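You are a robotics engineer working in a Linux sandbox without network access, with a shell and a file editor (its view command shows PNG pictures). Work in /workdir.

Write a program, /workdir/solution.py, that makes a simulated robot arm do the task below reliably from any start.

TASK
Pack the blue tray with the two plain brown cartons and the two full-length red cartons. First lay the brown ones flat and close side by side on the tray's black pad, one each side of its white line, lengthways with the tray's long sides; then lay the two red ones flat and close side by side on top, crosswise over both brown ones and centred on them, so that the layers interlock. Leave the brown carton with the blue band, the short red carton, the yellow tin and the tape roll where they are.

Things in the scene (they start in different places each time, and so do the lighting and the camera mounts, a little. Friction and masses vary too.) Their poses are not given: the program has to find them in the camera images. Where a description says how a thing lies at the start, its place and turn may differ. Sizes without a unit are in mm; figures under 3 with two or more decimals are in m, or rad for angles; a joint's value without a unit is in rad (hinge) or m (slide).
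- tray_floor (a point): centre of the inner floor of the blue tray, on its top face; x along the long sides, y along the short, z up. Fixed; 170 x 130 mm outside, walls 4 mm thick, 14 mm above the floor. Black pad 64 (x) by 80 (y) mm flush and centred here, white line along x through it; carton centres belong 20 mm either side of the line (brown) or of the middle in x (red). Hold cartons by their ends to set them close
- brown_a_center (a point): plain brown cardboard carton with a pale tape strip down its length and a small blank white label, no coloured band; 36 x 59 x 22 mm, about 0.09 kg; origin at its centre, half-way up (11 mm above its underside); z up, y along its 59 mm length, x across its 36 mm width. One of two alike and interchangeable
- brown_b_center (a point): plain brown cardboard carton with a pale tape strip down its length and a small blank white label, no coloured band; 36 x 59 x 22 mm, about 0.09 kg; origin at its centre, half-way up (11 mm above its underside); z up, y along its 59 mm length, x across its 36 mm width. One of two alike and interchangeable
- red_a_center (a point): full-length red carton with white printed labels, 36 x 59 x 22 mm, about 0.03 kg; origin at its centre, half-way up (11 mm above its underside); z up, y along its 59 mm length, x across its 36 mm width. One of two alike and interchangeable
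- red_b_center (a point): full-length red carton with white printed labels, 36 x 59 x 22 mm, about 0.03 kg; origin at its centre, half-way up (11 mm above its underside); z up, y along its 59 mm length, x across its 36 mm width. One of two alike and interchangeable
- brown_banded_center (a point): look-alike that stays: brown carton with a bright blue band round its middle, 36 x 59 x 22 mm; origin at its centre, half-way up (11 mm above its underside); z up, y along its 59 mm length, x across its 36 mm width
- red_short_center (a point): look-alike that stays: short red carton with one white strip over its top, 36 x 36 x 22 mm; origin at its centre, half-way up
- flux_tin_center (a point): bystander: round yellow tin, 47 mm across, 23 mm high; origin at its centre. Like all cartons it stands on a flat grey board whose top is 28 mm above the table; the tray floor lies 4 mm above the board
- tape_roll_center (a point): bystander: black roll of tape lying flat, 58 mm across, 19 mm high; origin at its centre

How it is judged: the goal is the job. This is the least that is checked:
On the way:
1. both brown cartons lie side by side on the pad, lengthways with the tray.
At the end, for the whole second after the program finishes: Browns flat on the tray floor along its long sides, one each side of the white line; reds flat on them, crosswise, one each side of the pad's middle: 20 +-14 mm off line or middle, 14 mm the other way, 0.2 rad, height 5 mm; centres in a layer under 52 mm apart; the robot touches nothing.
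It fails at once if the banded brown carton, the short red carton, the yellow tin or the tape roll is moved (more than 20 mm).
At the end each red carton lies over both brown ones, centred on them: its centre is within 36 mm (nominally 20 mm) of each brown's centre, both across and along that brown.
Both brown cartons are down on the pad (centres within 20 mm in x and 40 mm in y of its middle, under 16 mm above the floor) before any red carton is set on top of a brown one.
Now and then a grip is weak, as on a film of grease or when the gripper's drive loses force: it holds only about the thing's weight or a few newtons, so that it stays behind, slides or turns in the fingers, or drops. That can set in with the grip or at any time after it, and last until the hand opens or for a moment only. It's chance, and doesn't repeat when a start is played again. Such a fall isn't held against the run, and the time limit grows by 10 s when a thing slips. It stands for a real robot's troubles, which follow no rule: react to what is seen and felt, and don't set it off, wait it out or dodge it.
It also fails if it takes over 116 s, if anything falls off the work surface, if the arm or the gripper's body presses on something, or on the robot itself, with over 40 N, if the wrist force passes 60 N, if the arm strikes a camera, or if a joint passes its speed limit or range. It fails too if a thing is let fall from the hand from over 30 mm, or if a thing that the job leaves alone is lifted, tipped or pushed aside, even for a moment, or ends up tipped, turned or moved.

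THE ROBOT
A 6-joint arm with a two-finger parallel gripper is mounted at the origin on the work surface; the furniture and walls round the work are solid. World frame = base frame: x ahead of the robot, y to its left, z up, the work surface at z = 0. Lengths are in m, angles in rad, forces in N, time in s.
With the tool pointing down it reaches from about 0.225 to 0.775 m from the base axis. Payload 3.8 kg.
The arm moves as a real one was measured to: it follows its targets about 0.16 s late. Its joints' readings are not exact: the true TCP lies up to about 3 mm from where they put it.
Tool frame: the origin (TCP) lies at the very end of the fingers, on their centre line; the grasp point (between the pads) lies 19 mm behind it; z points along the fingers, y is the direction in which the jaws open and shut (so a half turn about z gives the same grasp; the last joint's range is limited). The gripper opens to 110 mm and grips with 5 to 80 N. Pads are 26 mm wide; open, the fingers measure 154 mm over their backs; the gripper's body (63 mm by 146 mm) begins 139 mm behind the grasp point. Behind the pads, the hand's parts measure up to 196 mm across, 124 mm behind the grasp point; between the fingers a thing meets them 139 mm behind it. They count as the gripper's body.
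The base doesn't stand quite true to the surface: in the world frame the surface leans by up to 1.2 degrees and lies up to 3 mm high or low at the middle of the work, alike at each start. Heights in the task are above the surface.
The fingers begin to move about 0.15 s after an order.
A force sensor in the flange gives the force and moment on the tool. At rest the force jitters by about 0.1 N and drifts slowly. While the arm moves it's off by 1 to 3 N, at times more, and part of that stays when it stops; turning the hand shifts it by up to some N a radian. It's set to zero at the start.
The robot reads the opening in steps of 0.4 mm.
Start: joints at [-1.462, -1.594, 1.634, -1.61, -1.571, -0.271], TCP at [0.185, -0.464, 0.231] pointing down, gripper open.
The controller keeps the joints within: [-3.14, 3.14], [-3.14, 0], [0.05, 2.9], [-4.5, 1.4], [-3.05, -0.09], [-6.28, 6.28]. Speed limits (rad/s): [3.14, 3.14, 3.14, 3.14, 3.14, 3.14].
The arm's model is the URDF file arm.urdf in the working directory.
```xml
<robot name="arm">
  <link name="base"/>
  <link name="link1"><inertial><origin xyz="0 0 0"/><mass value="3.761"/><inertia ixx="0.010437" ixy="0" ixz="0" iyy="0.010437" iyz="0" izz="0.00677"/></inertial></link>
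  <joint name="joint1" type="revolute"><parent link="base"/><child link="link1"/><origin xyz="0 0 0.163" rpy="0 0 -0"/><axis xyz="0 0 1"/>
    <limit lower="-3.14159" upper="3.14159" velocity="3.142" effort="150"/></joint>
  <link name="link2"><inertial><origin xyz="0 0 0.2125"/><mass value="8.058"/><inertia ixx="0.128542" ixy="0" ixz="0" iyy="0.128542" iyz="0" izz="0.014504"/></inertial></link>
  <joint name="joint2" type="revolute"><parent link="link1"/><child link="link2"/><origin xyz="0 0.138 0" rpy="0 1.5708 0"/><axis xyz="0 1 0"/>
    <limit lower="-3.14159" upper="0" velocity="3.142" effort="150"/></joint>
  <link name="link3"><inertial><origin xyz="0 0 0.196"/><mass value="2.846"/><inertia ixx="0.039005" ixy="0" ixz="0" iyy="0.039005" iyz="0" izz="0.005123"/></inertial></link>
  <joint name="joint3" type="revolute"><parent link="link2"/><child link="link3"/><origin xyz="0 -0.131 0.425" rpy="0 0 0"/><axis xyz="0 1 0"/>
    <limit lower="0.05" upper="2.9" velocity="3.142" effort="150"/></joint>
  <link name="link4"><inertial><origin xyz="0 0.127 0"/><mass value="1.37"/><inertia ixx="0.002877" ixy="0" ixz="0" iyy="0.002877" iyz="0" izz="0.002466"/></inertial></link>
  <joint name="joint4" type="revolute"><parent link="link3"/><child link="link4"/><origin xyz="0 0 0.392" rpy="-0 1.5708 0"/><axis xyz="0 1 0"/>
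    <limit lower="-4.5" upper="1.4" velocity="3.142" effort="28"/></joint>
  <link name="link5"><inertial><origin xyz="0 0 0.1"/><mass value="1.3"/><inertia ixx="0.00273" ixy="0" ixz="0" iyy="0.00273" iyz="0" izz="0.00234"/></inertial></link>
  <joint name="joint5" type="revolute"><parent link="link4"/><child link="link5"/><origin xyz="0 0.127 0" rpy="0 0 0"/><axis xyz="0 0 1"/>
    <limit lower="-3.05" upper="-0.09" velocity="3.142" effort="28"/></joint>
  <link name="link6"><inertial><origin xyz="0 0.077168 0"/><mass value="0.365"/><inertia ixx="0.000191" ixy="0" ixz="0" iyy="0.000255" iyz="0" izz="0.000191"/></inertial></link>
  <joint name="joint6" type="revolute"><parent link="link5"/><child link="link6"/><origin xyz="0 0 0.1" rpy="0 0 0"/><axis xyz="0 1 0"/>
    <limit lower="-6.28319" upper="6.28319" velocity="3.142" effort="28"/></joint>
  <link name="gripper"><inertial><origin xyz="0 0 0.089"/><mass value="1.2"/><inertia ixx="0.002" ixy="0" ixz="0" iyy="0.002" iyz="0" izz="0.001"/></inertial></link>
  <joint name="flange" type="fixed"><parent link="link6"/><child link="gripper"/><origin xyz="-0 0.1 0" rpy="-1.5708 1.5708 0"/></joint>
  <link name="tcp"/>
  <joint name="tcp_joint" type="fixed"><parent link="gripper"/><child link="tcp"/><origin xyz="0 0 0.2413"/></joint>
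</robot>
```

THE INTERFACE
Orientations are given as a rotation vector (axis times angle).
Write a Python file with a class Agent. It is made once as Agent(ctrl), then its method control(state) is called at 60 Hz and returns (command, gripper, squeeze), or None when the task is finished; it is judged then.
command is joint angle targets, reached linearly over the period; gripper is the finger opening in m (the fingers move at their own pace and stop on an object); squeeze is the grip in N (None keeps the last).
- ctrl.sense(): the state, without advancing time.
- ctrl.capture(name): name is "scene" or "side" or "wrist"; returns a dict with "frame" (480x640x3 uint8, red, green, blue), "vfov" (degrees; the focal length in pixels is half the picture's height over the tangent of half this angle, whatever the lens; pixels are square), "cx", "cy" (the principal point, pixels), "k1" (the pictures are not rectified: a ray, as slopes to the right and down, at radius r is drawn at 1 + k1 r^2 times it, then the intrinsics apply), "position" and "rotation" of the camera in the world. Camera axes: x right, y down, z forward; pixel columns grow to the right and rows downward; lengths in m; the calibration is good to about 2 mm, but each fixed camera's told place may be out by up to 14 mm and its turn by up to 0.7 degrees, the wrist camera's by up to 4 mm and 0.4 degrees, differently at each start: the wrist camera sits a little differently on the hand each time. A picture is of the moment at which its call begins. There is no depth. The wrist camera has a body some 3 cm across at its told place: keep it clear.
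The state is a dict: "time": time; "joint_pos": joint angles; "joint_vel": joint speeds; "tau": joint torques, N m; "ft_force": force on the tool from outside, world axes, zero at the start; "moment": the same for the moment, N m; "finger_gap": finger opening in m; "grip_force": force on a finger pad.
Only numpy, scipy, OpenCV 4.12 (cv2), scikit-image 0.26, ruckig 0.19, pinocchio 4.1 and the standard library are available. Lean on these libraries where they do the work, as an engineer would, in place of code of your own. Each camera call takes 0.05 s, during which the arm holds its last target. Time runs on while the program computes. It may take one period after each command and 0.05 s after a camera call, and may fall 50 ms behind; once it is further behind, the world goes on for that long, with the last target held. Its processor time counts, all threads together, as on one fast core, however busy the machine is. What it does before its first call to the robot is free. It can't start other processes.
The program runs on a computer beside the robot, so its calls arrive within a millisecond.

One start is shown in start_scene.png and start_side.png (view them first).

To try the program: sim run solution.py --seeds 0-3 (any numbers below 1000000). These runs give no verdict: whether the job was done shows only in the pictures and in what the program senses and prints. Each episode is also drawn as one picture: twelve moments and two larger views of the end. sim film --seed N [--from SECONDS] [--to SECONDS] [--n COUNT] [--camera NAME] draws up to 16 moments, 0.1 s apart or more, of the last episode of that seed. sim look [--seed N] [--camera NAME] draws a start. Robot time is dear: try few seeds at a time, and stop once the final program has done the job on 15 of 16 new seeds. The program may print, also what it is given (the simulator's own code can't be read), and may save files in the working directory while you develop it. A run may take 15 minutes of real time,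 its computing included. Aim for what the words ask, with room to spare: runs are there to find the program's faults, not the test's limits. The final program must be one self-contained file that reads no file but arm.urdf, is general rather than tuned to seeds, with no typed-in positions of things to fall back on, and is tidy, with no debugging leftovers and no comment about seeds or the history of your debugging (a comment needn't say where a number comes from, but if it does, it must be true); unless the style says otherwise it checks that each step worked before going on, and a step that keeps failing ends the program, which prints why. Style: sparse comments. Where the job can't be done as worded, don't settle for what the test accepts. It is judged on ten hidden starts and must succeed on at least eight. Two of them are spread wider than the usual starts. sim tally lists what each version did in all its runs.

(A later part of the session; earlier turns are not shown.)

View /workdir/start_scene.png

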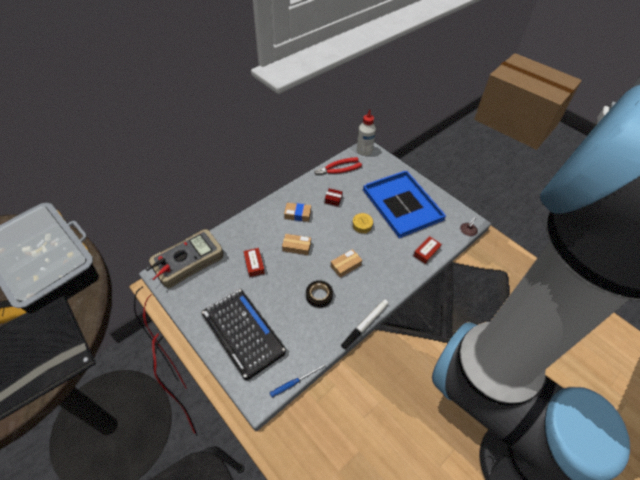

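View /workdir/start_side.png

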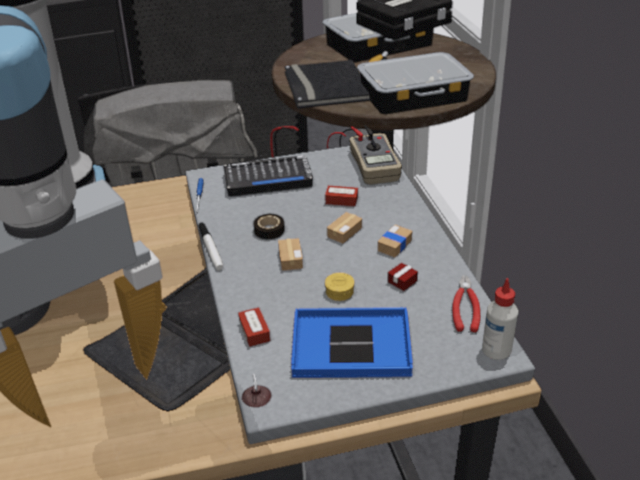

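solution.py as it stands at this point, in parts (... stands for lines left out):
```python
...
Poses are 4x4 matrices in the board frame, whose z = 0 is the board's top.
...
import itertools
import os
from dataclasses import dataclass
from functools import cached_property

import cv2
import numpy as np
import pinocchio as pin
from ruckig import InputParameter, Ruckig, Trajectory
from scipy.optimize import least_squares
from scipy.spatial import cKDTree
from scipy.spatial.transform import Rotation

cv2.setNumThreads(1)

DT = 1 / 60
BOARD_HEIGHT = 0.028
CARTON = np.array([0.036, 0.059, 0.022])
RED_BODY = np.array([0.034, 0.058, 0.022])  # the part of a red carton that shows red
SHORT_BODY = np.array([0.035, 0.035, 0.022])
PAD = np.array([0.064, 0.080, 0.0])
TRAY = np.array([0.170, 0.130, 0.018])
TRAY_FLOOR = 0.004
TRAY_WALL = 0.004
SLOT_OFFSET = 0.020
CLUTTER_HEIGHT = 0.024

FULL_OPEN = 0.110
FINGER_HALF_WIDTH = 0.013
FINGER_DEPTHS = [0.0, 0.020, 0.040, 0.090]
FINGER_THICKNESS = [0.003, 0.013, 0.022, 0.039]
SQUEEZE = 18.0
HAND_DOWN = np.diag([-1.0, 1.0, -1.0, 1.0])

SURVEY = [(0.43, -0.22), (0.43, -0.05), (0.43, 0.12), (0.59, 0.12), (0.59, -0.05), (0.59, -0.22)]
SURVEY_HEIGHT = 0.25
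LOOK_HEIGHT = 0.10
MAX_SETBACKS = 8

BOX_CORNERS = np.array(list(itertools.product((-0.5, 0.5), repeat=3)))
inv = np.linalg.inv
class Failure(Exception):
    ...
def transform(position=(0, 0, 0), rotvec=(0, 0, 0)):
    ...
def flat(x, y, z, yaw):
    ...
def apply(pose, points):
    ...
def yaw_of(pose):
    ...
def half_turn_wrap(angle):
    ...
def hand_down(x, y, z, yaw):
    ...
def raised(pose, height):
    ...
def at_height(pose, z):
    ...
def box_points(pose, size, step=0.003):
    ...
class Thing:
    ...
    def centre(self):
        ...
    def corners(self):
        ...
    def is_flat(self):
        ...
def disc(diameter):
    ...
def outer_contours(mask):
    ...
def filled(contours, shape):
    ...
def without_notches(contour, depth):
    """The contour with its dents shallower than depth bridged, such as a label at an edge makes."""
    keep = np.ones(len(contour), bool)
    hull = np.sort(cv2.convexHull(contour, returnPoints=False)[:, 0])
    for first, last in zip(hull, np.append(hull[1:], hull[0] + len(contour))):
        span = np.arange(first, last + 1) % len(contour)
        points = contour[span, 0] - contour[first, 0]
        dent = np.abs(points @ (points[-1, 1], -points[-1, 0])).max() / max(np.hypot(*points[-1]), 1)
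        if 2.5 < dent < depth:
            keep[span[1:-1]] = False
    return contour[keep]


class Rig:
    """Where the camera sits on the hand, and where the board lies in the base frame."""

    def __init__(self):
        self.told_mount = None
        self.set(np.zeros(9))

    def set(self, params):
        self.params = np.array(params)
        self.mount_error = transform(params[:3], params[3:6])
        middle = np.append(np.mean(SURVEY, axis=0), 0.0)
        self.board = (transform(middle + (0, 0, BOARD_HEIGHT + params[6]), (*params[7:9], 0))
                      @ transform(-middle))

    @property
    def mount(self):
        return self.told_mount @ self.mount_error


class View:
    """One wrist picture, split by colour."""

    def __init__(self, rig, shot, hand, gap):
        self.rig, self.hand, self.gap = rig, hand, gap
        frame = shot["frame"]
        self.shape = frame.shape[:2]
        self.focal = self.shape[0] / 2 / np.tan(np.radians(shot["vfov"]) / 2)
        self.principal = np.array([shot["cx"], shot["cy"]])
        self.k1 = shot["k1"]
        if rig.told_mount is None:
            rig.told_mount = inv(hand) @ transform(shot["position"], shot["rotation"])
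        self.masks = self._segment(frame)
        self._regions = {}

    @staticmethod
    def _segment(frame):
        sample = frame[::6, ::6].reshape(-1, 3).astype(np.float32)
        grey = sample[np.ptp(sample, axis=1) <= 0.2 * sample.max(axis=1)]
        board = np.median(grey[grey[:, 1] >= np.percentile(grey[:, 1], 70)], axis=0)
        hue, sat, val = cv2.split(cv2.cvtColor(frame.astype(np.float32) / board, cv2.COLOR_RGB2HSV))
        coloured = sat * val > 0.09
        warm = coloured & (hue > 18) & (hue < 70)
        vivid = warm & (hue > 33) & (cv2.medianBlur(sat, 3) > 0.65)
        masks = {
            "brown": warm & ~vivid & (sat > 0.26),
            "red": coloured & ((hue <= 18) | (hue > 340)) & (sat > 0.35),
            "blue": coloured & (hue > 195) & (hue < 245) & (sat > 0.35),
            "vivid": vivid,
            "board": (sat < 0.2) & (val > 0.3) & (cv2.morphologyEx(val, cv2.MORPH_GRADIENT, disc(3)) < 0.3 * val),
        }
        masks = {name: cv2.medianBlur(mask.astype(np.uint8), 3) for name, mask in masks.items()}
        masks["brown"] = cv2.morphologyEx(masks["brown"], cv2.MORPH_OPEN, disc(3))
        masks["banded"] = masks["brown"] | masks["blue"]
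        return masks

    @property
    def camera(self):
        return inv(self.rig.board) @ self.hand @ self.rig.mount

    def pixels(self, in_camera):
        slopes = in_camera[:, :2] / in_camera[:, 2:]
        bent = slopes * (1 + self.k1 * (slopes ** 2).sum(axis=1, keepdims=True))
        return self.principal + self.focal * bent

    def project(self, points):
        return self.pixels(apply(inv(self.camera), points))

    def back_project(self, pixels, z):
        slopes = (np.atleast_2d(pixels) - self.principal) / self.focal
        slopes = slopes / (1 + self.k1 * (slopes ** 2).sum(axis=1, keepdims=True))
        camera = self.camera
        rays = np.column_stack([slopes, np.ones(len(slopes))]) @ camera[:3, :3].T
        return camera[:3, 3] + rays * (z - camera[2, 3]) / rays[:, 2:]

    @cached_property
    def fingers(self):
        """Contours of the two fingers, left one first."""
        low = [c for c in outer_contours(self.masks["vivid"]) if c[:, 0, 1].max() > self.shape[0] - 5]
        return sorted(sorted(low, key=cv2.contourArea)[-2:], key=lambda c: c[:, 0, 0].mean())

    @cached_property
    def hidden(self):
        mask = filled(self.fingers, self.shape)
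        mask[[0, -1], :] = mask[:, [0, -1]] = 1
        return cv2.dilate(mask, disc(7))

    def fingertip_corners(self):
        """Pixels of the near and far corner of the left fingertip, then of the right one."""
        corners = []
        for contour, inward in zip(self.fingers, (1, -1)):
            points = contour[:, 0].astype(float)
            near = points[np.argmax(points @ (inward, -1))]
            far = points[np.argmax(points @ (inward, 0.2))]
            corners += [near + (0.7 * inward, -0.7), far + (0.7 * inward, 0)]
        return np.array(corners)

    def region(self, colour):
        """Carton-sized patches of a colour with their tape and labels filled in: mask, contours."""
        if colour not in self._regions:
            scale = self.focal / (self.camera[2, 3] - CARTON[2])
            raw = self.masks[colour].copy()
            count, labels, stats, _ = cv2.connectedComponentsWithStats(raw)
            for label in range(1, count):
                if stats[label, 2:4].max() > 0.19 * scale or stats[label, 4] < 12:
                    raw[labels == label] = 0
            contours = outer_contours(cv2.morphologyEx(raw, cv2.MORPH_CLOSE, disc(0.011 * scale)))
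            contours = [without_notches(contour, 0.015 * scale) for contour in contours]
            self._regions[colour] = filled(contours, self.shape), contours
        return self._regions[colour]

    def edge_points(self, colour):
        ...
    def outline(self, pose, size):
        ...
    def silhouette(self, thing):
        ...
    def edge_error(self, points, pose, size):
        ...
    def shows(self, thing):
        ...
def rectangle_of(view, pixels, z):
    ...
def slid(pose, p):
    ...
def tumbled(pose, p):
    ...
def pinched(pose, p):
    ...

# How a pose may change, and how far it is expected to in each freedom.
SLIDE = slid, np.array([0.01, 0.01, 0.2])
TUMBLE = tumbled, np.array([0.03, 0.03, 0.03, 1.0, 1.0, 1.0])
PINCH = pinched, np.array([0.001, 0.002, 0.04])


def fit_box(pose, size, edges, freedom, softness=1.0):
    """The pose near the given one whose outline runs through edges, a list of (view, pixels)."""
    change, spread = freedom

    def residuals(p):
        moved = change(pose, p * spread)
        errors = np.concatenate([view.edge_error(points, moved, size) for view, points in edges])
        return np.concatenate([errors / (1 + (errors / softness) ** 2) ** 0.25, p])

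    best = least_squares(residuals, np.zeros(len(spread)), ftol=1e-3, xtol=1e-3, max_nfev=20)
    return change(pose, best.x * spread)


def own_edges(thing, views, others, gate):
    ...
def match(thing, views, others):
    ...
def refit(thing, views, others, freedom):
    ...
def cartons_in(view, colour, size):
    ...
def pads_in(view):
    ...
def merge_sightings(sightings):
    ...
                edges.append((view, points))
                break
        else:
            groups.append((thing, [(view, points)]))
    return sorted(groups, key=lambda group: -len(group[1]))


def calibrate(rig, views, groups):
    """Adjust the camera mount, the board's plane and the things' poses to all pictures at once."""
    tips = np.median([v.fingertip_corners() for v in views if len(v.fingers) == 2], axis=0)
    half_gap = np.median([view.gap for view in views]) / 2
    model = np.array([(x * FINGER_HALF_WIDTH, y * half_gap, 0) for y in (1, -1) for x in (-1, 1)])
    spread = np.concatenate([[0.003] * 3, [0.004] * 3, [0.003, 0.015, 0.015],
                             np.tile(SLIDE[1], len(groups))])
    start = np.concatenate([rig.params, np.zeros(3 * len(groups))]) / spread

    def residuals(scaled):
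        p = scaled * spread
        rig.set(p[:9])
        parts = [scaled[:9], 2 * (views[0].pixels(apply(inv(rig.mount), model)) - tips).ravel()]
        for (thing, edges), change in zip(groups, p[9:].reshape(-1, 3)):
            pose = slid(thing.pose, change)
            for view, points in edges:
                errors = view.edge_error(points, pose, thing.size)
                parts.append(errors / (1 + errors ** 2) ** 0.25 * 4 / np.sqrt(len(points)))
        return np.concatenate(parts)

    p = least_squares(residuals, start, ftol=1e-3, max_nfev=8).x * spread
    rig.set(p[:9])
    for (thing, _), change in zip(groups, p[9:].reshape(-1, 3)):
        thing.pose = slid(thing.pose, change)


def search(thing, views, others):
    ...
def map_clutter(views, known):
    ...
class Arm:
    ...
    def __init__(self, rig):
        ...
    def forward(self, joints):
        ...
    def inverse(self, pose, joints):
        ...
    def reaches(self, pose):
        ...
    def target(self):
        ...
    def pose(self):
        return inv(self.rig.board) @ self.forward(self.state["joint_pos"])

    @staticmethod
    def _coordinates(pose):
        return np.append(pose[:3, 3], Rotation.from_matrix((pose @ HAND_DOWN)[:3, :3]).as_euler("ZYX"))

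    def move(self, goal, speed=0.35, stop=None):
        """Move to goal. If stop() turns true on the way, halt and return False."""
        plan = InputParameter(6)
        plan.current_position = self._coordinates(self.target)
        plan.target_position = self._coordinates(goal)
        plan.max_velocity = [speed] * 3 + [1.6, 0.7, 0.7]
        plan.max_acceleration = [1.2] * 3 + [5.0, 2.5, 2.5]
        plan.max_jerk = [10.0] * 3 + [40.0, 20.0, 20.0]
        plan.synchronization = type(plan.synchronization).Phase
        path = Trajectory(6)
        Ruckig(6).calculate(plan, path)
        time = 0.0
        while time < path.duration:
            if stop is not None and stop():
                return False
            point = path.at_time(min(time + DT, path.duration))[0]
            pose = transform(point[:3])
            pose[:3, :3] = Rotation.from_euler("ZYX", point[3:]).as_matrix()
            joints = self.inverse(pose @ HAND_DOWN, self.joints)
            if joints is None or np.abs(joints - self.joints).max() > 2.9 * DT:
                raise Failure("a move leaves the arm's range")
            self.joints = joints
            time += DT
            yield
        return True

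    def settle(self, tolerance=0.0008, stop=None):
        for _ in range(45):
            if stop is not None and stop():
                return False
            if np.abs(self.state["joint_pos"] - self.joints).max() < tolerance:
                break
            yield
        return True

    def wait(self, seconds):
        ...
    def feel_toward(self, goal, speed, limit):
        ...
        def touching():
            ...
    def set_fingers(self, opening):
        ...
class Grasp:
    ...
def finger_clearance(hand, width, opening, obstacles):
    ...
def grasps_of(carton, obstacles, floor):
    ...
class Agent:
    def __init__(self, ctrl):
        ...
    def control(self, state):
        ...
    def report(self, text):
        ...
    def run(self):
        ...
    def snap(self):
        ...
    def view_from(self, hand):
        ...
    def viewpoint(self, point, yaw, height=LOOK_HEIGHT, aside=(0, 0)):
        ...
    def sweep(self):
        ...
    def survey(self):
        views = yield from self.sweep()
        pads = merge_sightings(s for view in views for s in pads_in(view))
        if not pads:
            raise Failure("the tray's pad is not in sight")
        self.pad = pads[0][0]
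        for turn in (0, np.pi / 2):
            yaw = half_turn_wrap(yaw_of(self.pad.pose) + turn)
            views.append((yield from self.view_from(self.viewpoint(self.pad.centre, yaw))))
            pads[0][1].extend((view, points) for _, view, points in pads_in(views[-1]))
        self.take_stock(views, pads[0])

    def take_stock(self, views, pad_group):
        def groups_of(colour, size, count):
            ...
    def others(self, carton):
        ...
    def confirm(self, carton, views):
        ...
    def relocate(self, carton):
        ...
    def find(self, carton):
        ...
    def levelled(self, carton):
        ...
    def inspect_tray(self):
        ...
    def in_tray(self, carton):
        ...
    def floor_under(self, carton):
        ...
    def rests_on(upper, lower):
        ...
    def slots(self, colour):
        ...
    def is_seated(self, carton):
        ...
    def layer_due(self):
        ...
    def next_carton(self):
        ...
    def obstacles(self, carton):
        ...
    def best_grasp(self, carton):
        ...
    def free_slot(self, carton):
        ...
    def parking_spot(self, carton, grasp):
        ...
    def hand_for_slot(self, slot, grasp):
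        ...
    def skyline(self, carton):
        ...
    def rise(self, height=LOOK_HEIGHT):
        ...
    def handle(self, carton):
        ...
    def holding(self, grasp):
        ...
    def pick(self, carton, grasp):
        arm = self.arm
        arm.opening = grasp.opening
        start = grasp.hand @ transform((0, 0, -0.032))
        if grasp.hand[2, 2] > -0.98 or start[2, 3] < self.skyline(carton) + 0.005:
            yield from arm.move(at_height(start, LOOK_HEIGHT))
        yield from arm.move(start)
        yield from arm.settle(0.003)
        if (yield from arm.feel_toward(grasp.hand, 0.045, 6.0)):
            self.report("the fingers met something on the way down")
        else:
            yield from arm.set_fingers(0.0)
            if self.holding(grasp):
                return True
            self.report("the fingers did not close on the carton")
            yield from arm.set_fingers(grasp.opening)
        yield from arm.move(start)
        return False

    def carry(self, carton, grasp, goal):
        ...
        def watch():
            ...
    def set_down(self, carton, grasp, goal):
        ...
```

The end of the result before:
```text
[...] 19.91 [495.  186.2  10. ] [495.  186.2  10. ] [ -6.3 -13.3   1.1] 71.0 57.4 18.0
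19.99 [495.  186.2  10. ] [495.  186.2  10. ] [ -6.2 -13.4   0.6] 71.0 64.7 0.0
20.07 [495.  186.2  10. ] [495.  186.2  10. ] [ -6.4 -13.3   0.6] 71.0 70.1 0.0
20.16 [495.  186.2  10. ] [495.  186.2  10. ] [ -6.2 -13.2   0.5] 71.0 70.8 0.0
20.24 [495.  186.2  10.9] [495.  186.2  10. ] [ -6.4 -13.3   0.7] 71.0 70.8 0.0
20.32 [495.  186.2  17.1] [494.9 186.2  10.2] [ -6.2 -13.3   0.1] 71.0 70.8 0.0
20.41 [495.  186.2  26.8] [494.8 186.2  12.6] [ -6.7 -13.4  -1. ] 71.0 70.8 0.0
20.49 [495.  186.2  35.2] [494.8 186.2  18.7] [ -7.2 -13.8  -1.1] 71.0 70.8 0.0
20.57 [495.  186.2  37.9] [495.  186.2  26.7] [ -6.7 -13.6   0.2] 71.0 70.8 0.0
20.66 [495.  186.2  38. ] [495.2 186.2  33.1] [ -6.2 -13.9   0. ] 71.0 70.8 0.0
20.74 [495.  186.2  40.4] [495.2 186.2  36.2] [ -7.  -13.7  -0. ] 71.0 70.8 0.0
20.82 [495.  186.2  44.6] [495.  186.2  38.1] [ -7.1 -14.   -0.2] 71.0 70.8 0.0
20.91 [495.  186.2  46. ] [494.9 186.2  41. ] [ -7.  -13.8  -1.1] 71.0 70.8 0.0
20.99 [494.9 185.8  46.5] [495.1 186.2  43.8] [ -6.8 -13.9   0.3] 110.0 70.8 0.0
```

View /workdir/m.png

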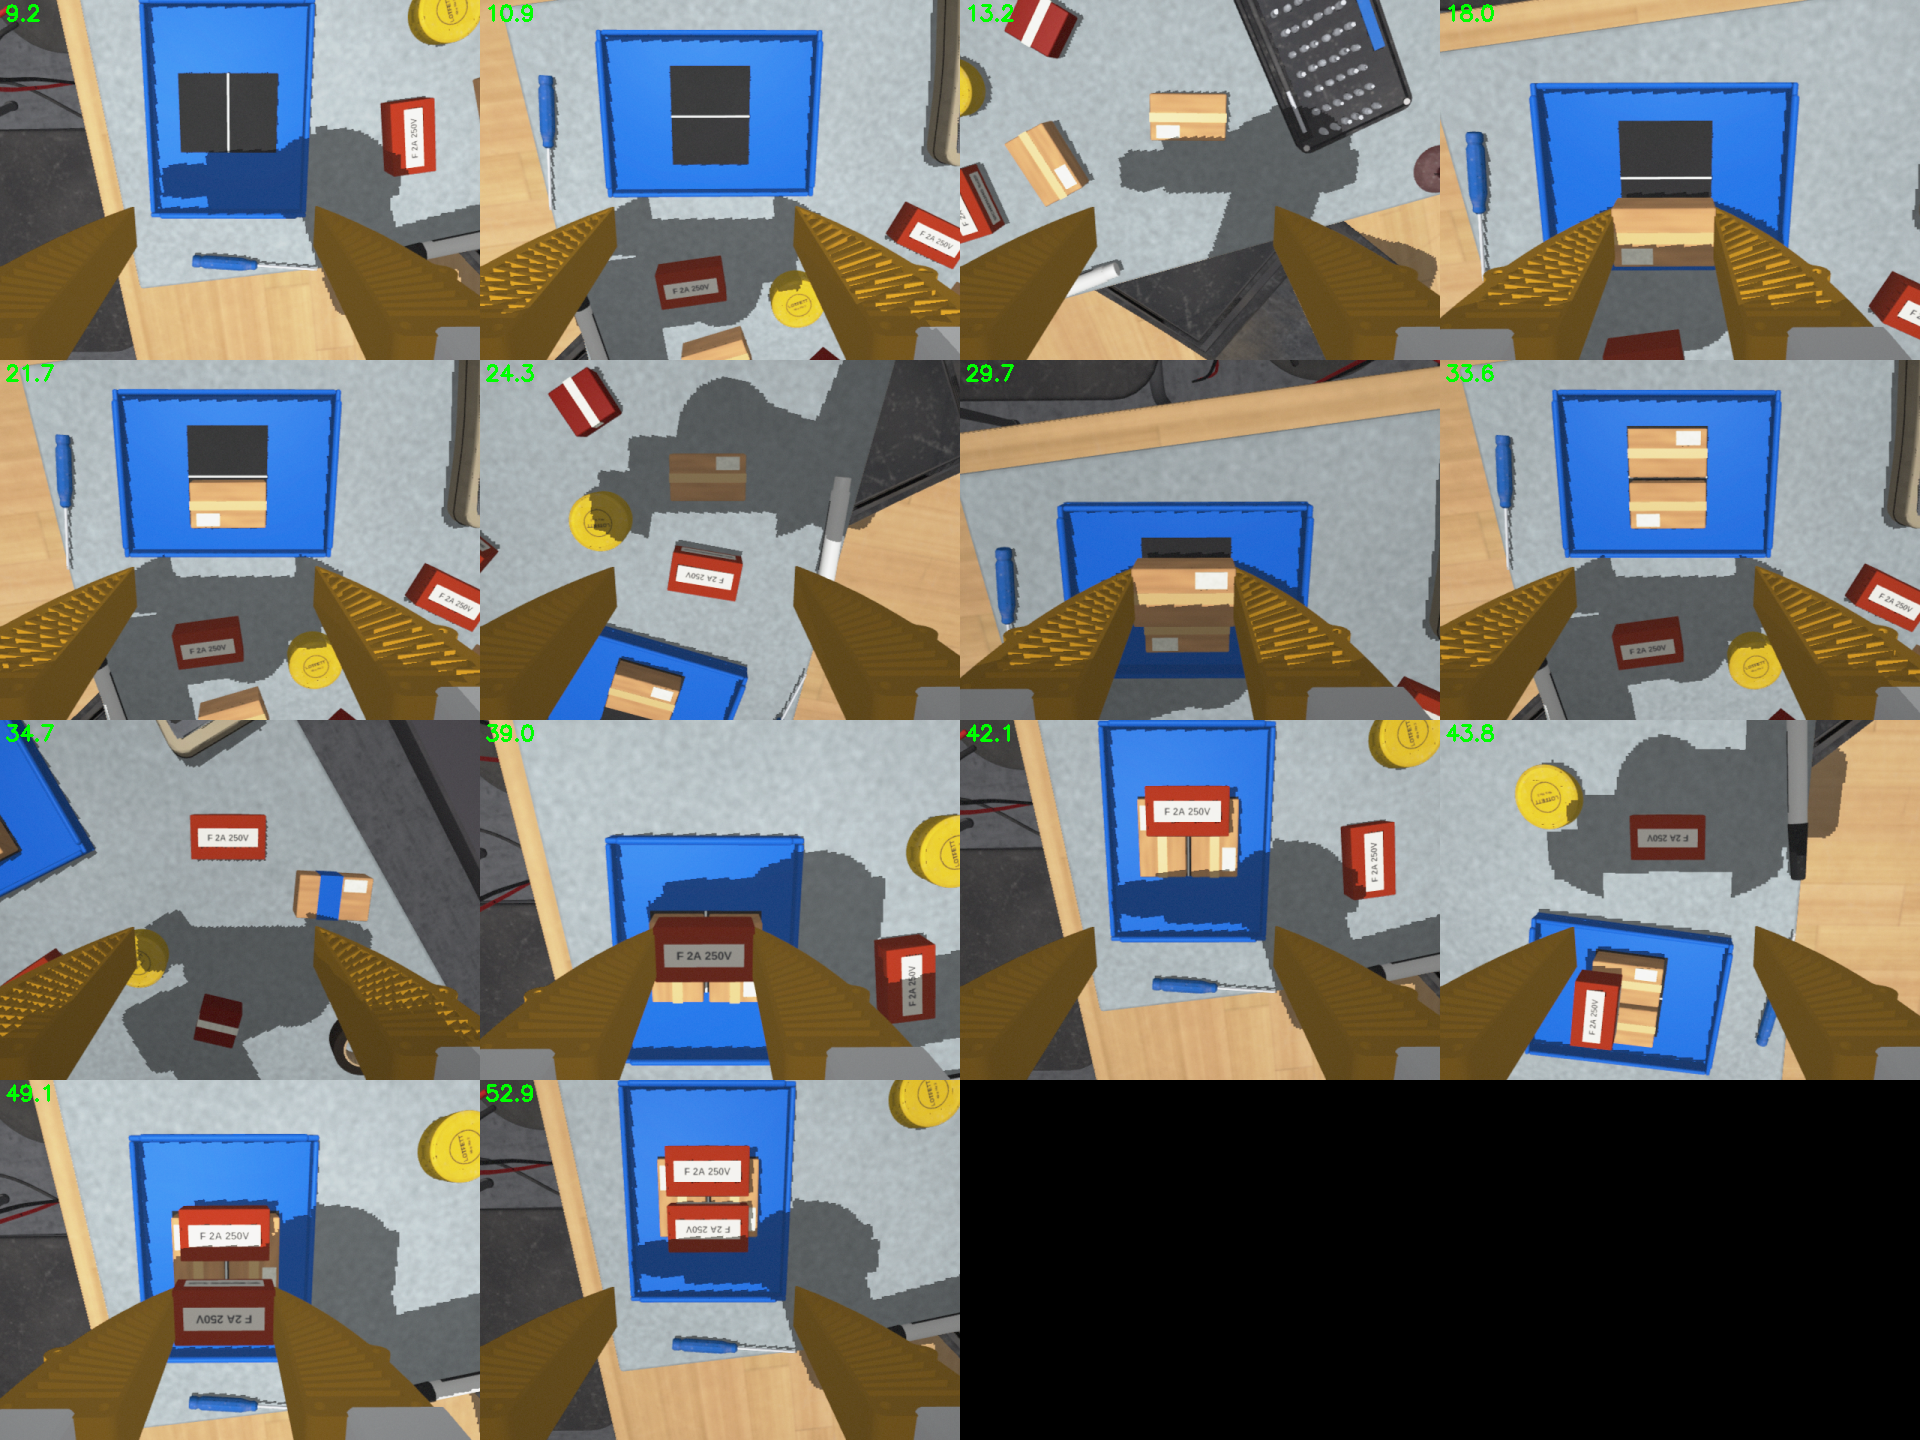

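```bash
cd /workdir; sed -i 's/arm.feel_toward(grasp.hand, 0.045, 6.0)/arm.feel_toward(grasp.hand, 0.03, 4.0)/' solution.py; cat > mk.sh <<'E'
cat solution.py dbg_tail.py > dbg.py; echo "VERB=${1:-0}" >> dbg.py
E
sh mk.sh; sim run dbg.py --seeds 1-5
```

```text
seed 1: ran (25.23 s, 1.98 s of it while the program computed)
  peaks (forces smoothed over 0.04 s; joint_speed as a share of its limit): {'wrist_N': 2.35, 'joint_speed': 0.56}
  printed:
    rig [  11.4873  -10.4634   39.1967    6.7954 -103.6886 -128.1821  -20.8523   91.9115    4.1924] pad [ 0.5427 -0.2333  0.004 ] 0.18 lookalikes 2
       confirm brown False [0.21 0.76] moved [-1.7 -8.5  0. ] in pad [ 82.5 228.4   7. ] -0.02
     12.6 s  looking for a brown carton
       confirm red False [0.51 0.76] moved [ -1.5 -11.2   0. ] in pad [123.7 358.    7. ] -1.397
       confirm red False [0.42 0.83] moved [-1.6 -8.5  0. ] in pad [148.6 100.3   7. ] -0.318
    Stopped: a brown carton is lost from sight.
       end brown [-98.8 157.2   7. ] 0.843;   end brown [ 85.6 236.5   7. ] 0.08;   end red [127.2 368.8   7. ] -1.414;   end red [151.7 108.5   7. ] -0.333;
     data/r1412149423.pkl
seed 2: ran (56.05 s, 0.63 s of it while the program computed)
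  peaks (forces smoothed over 0.04 s; joint_speed as a share of its limit): {'wrist_N': 7.29, 'joint_speed': 0.74}
  printed:
    rig [ 0.7521 -2.9456  1.007  -0.2433 -5.6995 -5.4205 -0.3775 -3.1026 15.0223] pad [ 0.5588 -0.2796  0.004 ] -0.05 lookalikes 2
     20.7 s  brown carton set in the tray
     31.7 s  brown carton set in the tray
     42.5 s  red carton set in the tray
     53.5 s  red carton set in the tray
     54.6 s  all four cartons are seen in place
       end brown [ 0.1 19.1 11. ] 1.567;   end brown [  0.2 -19.6  11. ] 1.571;   end red [19.9 -0.5 33. ] 0.006;   end red [-20.2  -0.3  33. ] 0.006;
     data/r1435965190.pkl
seed 3: ran (52.54 s, 0.66 s of it while the program computed)
  peaks (forces smoothed over 0.04 s; joint_speed as a share of its limit): {'wrist_N': 9.58, 'joint_speed': 0.55}
  printed:
    rig [-0.347  -0.7424  3.3258 -0.0187  3.512  -0.7807 -0.3119 -9.3696 13.8815] pad [0.5425 0.1584 0.004 ] -0.25 lookalikes 2
     20.5 s  brown carton set in the tray
     29.6 s  brown carton set in the tray
     39.1 s  red carton set in the tray
     50.1 s  red carton set in the tray
     51.1 s  all four cartons are seen in place
       end brown [ 0.5 20.1 11. ] 1.562;   end brown [  0.3 -20.2  11. ] 1.569;   end red [20.7 -0.5 33. ] 0.003;   end red [-20.  -0.  33.] 0.003;
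     data/r1433541500.pkl
seed 4: ran (41.52 s, 5.17 s of it while the program computed)
  peaks (forces smoothed over 0.04 s; joint_speed as a share of its limit): {'wrist_N': 14.46, 'joint_speed': 0.8}
  printed:
    rig [   3.308    -7.2646   47.9231  -11.1843  -63.8865 -153.5852  -30.8389   65.4937  -52.4997] pad [ 0.5108 -0.2508  0.004 ] 0.38 lookalikes 2
       confirm brown False [0.22 0.77] moved [-1.1 -7.8  0. ] in pad [146.4  73.1   7. ] -0.078
     12.6 s  looking for a brown carton
       confirm brown False [0.33 0.57] moved [  6.6 -12.1   0. ] in pad [ 38.1 188.6   7. ] 0.968
       confirm red False [0.32 0.52] moved [ -3.9 -10.2   0. ] in pad [146.  303.8   7. ] 0.866
       confirm brown False [0.43 0.46] moved [  5.2 -10.1   0. ] in pad [ 37.5 191.1   7. ] 0.739
       confirm red False [0.42 0.78] moved [  9.9 -11.1   0. ] in pad [282.6 187.2   7. ] -0.848
       confirm brown False [0.36 0.46] moved [ 0.4 -7.6  0. ] in pad [ 34.  195.1   7. ] 0.726
       confirm red False [0.45 0.69] moved [ 1.4 -6.   0. ] in pad [276.6 195.1   7. ] -0.944
       found [ 0.4886 -0.165   0.0319] up [ 0.09 -0.74  0.67]
     30.3 s  the fingers met something on the way down
       pick [ 0.4886 -0.165   0.0319] open 0.048 tipz 0.0338 clear 0.0114 packs False gap 0.048124999999999994
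     30.7 s  looking for a brown carton
       confirm brown False [0. 0.] moved [0. 0. 0.] in pad [-55.   63.3  21.2] -1.357
       confirm brown False [0.   0.12] moved [0. 0. 0.] in pad [-55.   63.3  21.2] -1.357
       found [ 0.4021 -0.1947  0.0238] up [-0.12 -0.06  0.99]
       confirm brown False [0. 0.] moved [0. 0. 0.] in pad [-70.7  55.   22.3] -0.588
     35.5 s  looking for a brown carton
       confirm brown False [0.33 0.08] moved [ -2.8 -10.3  18.9] in pad [-86.4  84.   38.7] -1.537
       confirm brown False [0.31 0.05] moved [-0.8 -6.6  7.9] in pad [-83.1  86.7  27.8] -1.498
       found [ 0.3391 -0.1762  0.0329] up [-0.16  0.96 -0.23]
    Stopped: a move leaves the arm's range.
       end brown [-131.5  133.2   28.9] 0.245;   end brown [-116.8  318.5   27.1] -1.191;   end red [153.5 311.8   7. ] 0.882;   end red [236.4 -21.5  -8.2] 1.515;
     data/r1430102061.pkl
seed 5: ran (58.97 s, 0.88 s of it while the program computed)
  peaks (forces smoothed over 0.04 s; joint_speed as a share of its limit): {'wrist_N': 9.83, 'joint_speed': 0.65}
  printed:
    rig [-0.3561  3.2465  0.8445  1.0501 -1.6432 -5.0464 -0.0884 -6.0185 11.4055] pad [ 0.5206 -0.2966  0.004 ] 0.18 lookalikes 2
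     19.8 s  brown carton set in the tray
     31.6 s  brown carton set in the tray
       confirm brown False [0.   0.99] moved [ 0.2 -0.6  0. ] in pad [ 0.1 19.3 11. ] 1.564
     32.8 s  looking for a brown carton
       found [ 0.5173 -0.2775  0.015 ] up [0. 0. 1.]
     45.3 s  red carton set in the tray
     56.5 s  red carton set in the tray
     57.5 s  all four cartons are seen in place
       end brown [ 0.4 19.6 11. ] 1.568;   end brown [  0.3 -20.   11. ] 1.57;   end red [-20.2  -0.6  33. ] -0.009;   end red [19.8 -0.9 33. ] 0.004;
     data/r1463137734.pkl
seed 1 drawn, picture: /workdir/pics/film_10_1.png
seed 2 drawn, picture: /workdir/pics/film_10_2.png
seed 3 drawn, picture: /workdir/pics/film_10_3.png
seed 4 drawn, picture: /workdir/pics/film_10_4.png
seed 5 drawn, picture: /workdir/pics/film_10_5.png
5 run
```

```bash
cd /workdir; cat > lib.py <<'E'
import pickle,cv2,numpy as np
from solution import *
np.set_printoptions(precision=3,suppress=True,linewidth=170)
def load(f,cal=True):
    D=pickle.load(open(f,'rb'));rig=Rig();arm=Arm(rig)
    V=[View(rig,d,arm.forward(d['st']['joint_pos']),d['st']['finger_gap']) for d in D['shots']]
    for v,d in zip(V,D['shots']): v.d=d;v.t=d['st']['time'];v.things=[Thing(*x) for x in d['things']]
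    if cal: rig.set(D['rig'])
    return D,rig,V
def paint(v):
    o=(v.d['frame'][...,::-1]//2).copy()
    for n,c in(('brown',(80,160,255)),('vivid',(0,255,0)),('red',(0,0,255)),('blue',(255,0,0))): o[v.masks[n]>0]=c
    for c in('brown','red'):
        for p in v.edge_points(c).astype(int): o[p[1],p[0]]=255
    return np.vstack([v.d['frame'][...,::-1],o])
E
python3 - <<'E'
from lib import *
T=[]
for f in('r1412149423','r1430102061'):
    D,rig,V=load(f'data/{f}.pkl',False)
    for v in V[:8]: print(v.fingertip_corners().ravel())
    T.append(paint(V[1]))
D,rig,V=load('data/r1463137734.pkl');T.append(paint([v for v in V if v.t>32][0]))
cv2.imwrite('m.png',np.hstack(T))
E
```

View /workdir/m.png

```text
[170.7 275.3 174.7 325.  437.3 317.3 433.3 378. ]
[170.7 275.3 174.7 326.  442.3 317.3 421.3 353. ]
[170.7 275.3 174.7 326.  448.3 328.3 434.3 383. ]
[170.7 275.3 174.7 325.  456.3 343.3 462.3 450. ]
[170.7 275.3 174.7 326.  462.3 356.3 452.3 424. ]
[170.7 275.3 174.7 326.  474.3 326.3 458.3 438. ]
[170.7 275.3 174.7 326.  459.3 320.3 452.3 427. ]
[170.7 275.3 174.7 326.  442.3 318.3 424.3 358. ]
[150.7 291.3 166.7 338.  449.3 308.3 452.3 373. ]
[158.7 281.3 166.7 340.  435.3 331.3 426.3 342. ]
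[163.7 276.3 159.7 352.  450.3 307.3 435.3 362. ]
[168.7 272.3 168.7 274.  461.3 323.3 475.3 446. ]
[156.7 279.3 157.7 286.  460.3 324.3 469.3 420. ]
[154.7 276.3 156.7 285.  459.3 325.3 482.3 459. ]
[170.7 269.3 171.7 271.  448.3 297.3 468.3 425. ]
[158.7 279.3 159.7 284.  440.3 288.3 438.3 292. ]
```

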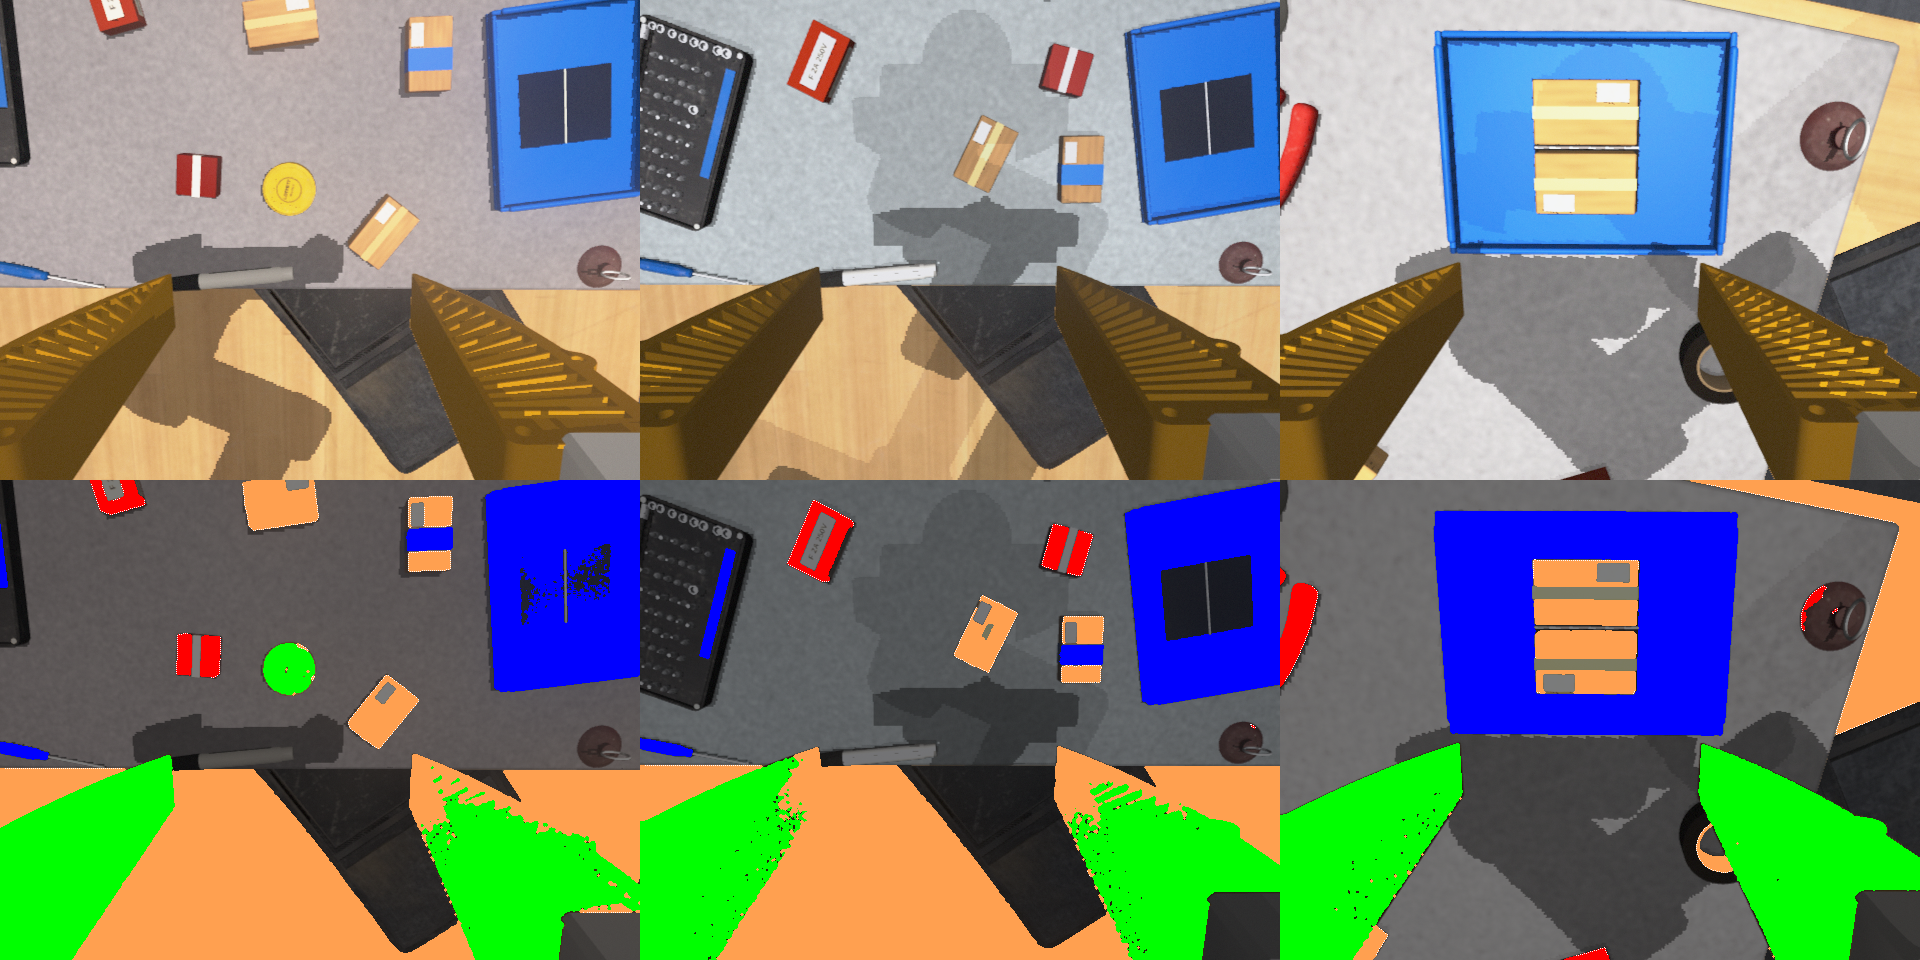

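```bash
cd /workdir; python3 - <<'E'
s=open('solution.py').read()
def rep(a,b):
    global s
    assert a in s,a
    s=s.replace(a,b)
def between(a,b,new):
    global s
    i=s.index(a);j=s.index(b,i);s=s[:i]+new+s[j:]
rep('''        dent = np.abs(points @ (points[-1, 1], -points[-1, 0])).max() / max(np.hypot(*points[-1]), 1)
        if 2.5 < dent < depth:
            keep[span[1:-1]] = False
''','''        dent = np.abs(points @ (points[-1, 1], -points[-1, 0])) / max(np.hypot(*points[-1]), 1)
        if dent.max() < depth:
            keep[span[dent > 2.5]] = False
''')
between('        coloured = sat * val','        masks = {name','''        chroma = sat * val
        warm = (chroma > 0.09) & (hue > 18) & (hue < 70)
        yellow = (hue > 44) & (sat > 0.55)
        masks = {
            "warm": warm & (sat > 0.3),
            "brown": warm & ~yellow & ((sat > 0.26) | (val > 1.05) & (sat > 0.15)),
            "red": (chroma > 0.09) & ((hue <= 18) | (hue > 340)) & (sat > 0.35),
            "blue": (chroma > 0.18) & (hue > 195) & (hue < 240) & (sat > 0.35),
            "board": (sat < 0.2) & (val > 0.3) & (cv2.morphologyEx(val, cv2.MORPH_GRADIENT, disc(3)) < 0.3 * val),
        }
''')
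between('''    @cached_property
    def fingers''','    def region','''    @cached_property
    def hidden(self):
        """The picture's rim and the part that the fingers cover."""
        mask = np.ones(self.shape, np.uint8)
        mask[1:-1, 1:-1] = 0
        for side in (1, -1):
            points = [(x * (FINGER_HALF_WIDTH + 0.03 * depth), side * (self.gap / 2 + y), -depth)
                      for depth, thickness in zip(FINGER_DEPTHS, FINGER_THICKNESS)
                      for x in (1, -1) for y in (0, thickness + 0.1 * depth)]
            pixels = self.pixels(apply(inv(self.rig.mount), points))
            cv2.fillConvexPoly(mask, cv2.convexHull(np.round(pixels).astype(np.int32)), 1)
        return cv2.dilate(mask, disc(9))

''')
rep('[0.0, 0.020, 0.040, 0.090]','[0.0, 0.020, 0.040, 0.090, 0.130]')
rep('[0.003, 0.013, 0.022, 0.039]','[0.003, 0.013, 0.022, 0.039, 0.042]')
rep('raw = self.masks[colour].copy()','raw = self.masks[colour] & (1 - cv2.erode(self.hidden, disc(3)))')
between('def calibrate','    spread = np.conc','''def fingertips(views):
    """The fingertips' inner corners in the hand's frame, and their pixels.

    The fingers are the only warm-coloured things that keep their place from picture to picture.
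    """
    steady = np.min([view.masks["warm"] for view in views], axis=0)
    contours = sorted(outer_contours(steady), key=cv2.contourArea)[-2:]
    contours.sort(key=lambda contour: contour[:, 0, 0].mean())
    pixels = []
    for contour, inward in zip(contours, (1, -1)):
        points = contour[:, 0].astype(float)
        pixels.append(points[np.argmax(points @ (inward, -1))] + (0.7 * inward, -0.7))
        pixels.append(points[np.argmax(points @ (inward, 0.2))] + (0.7 * inward, 0))
    half_gap = np.median([view.gap for view in views]) / 2
    corners = np.array([(x * FINGER_HALF_WIDTH, y * half_gap, 0) for y in (1, -1) for x in (-1, 1)])
    expected = views[0].pixels(apply(inv(views[0].rig.told_mount), corners))
    if len(pixels) < 4 or np.abs(pixels - expected).max() > 25:
        raise Failure("the fingertips cannot be made out in the wrist pictures")
    return corners, np.array(pixels)


def calibrate(rig, views, groups):
    """Adjust the camera mount, the board's plane and the things' poses to all pictures at once."""
    corners, tips = fingertips(views)
''')
rep('''        parts = [scaled[:9], 2 * (views[0].pixels(apply(inv(rig.mount), model)) - tips).ravel()]
''','''        errors = (views[0].pixels(apply(inv(rig.mount), corners)) - tips).ravel()
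        parts = [scaled[:9], 2 * softened(errors, 1.5)]
''')
rep('''parts.append(errors / (1 + errors ** 2) ** 0.25 * 4 / np.sqrt(len(points)))''','parts.append(softened(errors, 1.0) * 4 / np.sqrt(len(points)))')
rep('errors / (1 + (errors / softness) ** 2) ** 0.25','softened(errors, softness)')
rep('def fit_box','''def softened(errors, scale):
    """Residuals whose squares grow only linearly beyond scale, so that outliers count for little."""
    return errors / (1 + (errors / scale) ** 2) ** 0.25


def fit_box''')
rep('''        views = yield from self.sweep()
        pads =''','''        views = yield from self.sweep()
        calibrate(self.rig, views, [])
        pads =''')
between('        time = 0.0\n','        return True\n\n    def settle','''        time = 0.0
        while time < path.duration:
            if stop is not None and stop():
                return False
            joints = self._joints_at(path, time + DT)
            pace = min(1.0, JOINT_SPEED * DT / max(np.abs(joints - self.joints).max(), 1e-9))
            time += pace * DT
            self.joints = joints if pace == 1.0 else self._joints_at(path, time)
            yield
''')
rep('''    def move(self, goal''','''    def _joints_at(self, path, time):
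        point = path.at_time(min(time, path.duration))[0]
        pose = transform(point[:3])
        pose[:3, :3] = Rotation.from_euler("ZYX", point[3:]).as_matrix()
        joints = self.inverse(pose @ HAND_DOWN, self.joints)
        if joints is None:
            raise Failure("a move leaves the arm's range")
        return joints

    def move(self, goal''')
rep('SQUEEZE = 18.0\n','SQUEEZE = 18.0\nJOINT_SPEED = 2.4\n')
rep('from ruckig import InputParameter, Ruckig, Trajectory','from ruckig import InputParameter, Ruckig, Synchronization, Trajectory')
rep('type(plan.synchronization).Phase','Synchronization.Phase')
open('solution.py','w').write(s)
E
sed -i "s/('vivid',(0,255,0)),//; s/    for c in('brown','red'):/    o[...,1][v.hidden>0]=120\n&/" lib.py
cat > off4.py <<'E'
from lib import *
import glob,sys
T=[]
for f in sys.argv[1:] or sorted(glob.glob('data/r*.pkl')):
    D,rig,V=load(f,False)
    calibrate(rig,V[:6],[])
    pads=merge_sightings(s for v in V[:8] for s in pads_in(v))
    A=Agent(None);A.rig=rig;A.pad=pads[0][0];A.take_stock(V[:8],pads[0])
    n=[[len(g[1]) for g in merge_sightings(s for v in V[:8] for s in cartons_in(v,c,z))] for c,z in(('brown',CARTON),('red',RED_BODY),('banded',CARTON),('red',SHORT_BODY))]
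    print(f,rig.params*1e3,[len(p[1]) for p in pads],n)
    T.append(cv2.resize(paint(V[4]),None,fx=.6,fy=.6))
cv2.imwrite('m.png',np.hstack(T[:6]))
E
python3 off4.py
```

View /workdir/m.png

```text
Traceback (most recent call last):
  File "/workdir/off4.py", line 6, in <module>
    calibrate(rig,V[:6],[])
    ~~~~~~~~~^^^^^^^^^^^^^^
  File "/workdir/solution.py", line 428, in calibrate
    corners, tips = fingertips(views)
                    ~~~~~~~~~~^^^^^^^
  File "/workdir/solution.py", line 422, in fingertips
    raise Failure("the fingertips cannot be made out in the wrist pictures")
solution.Failure: the fingertips cannot be made out in the wrist pictures
```

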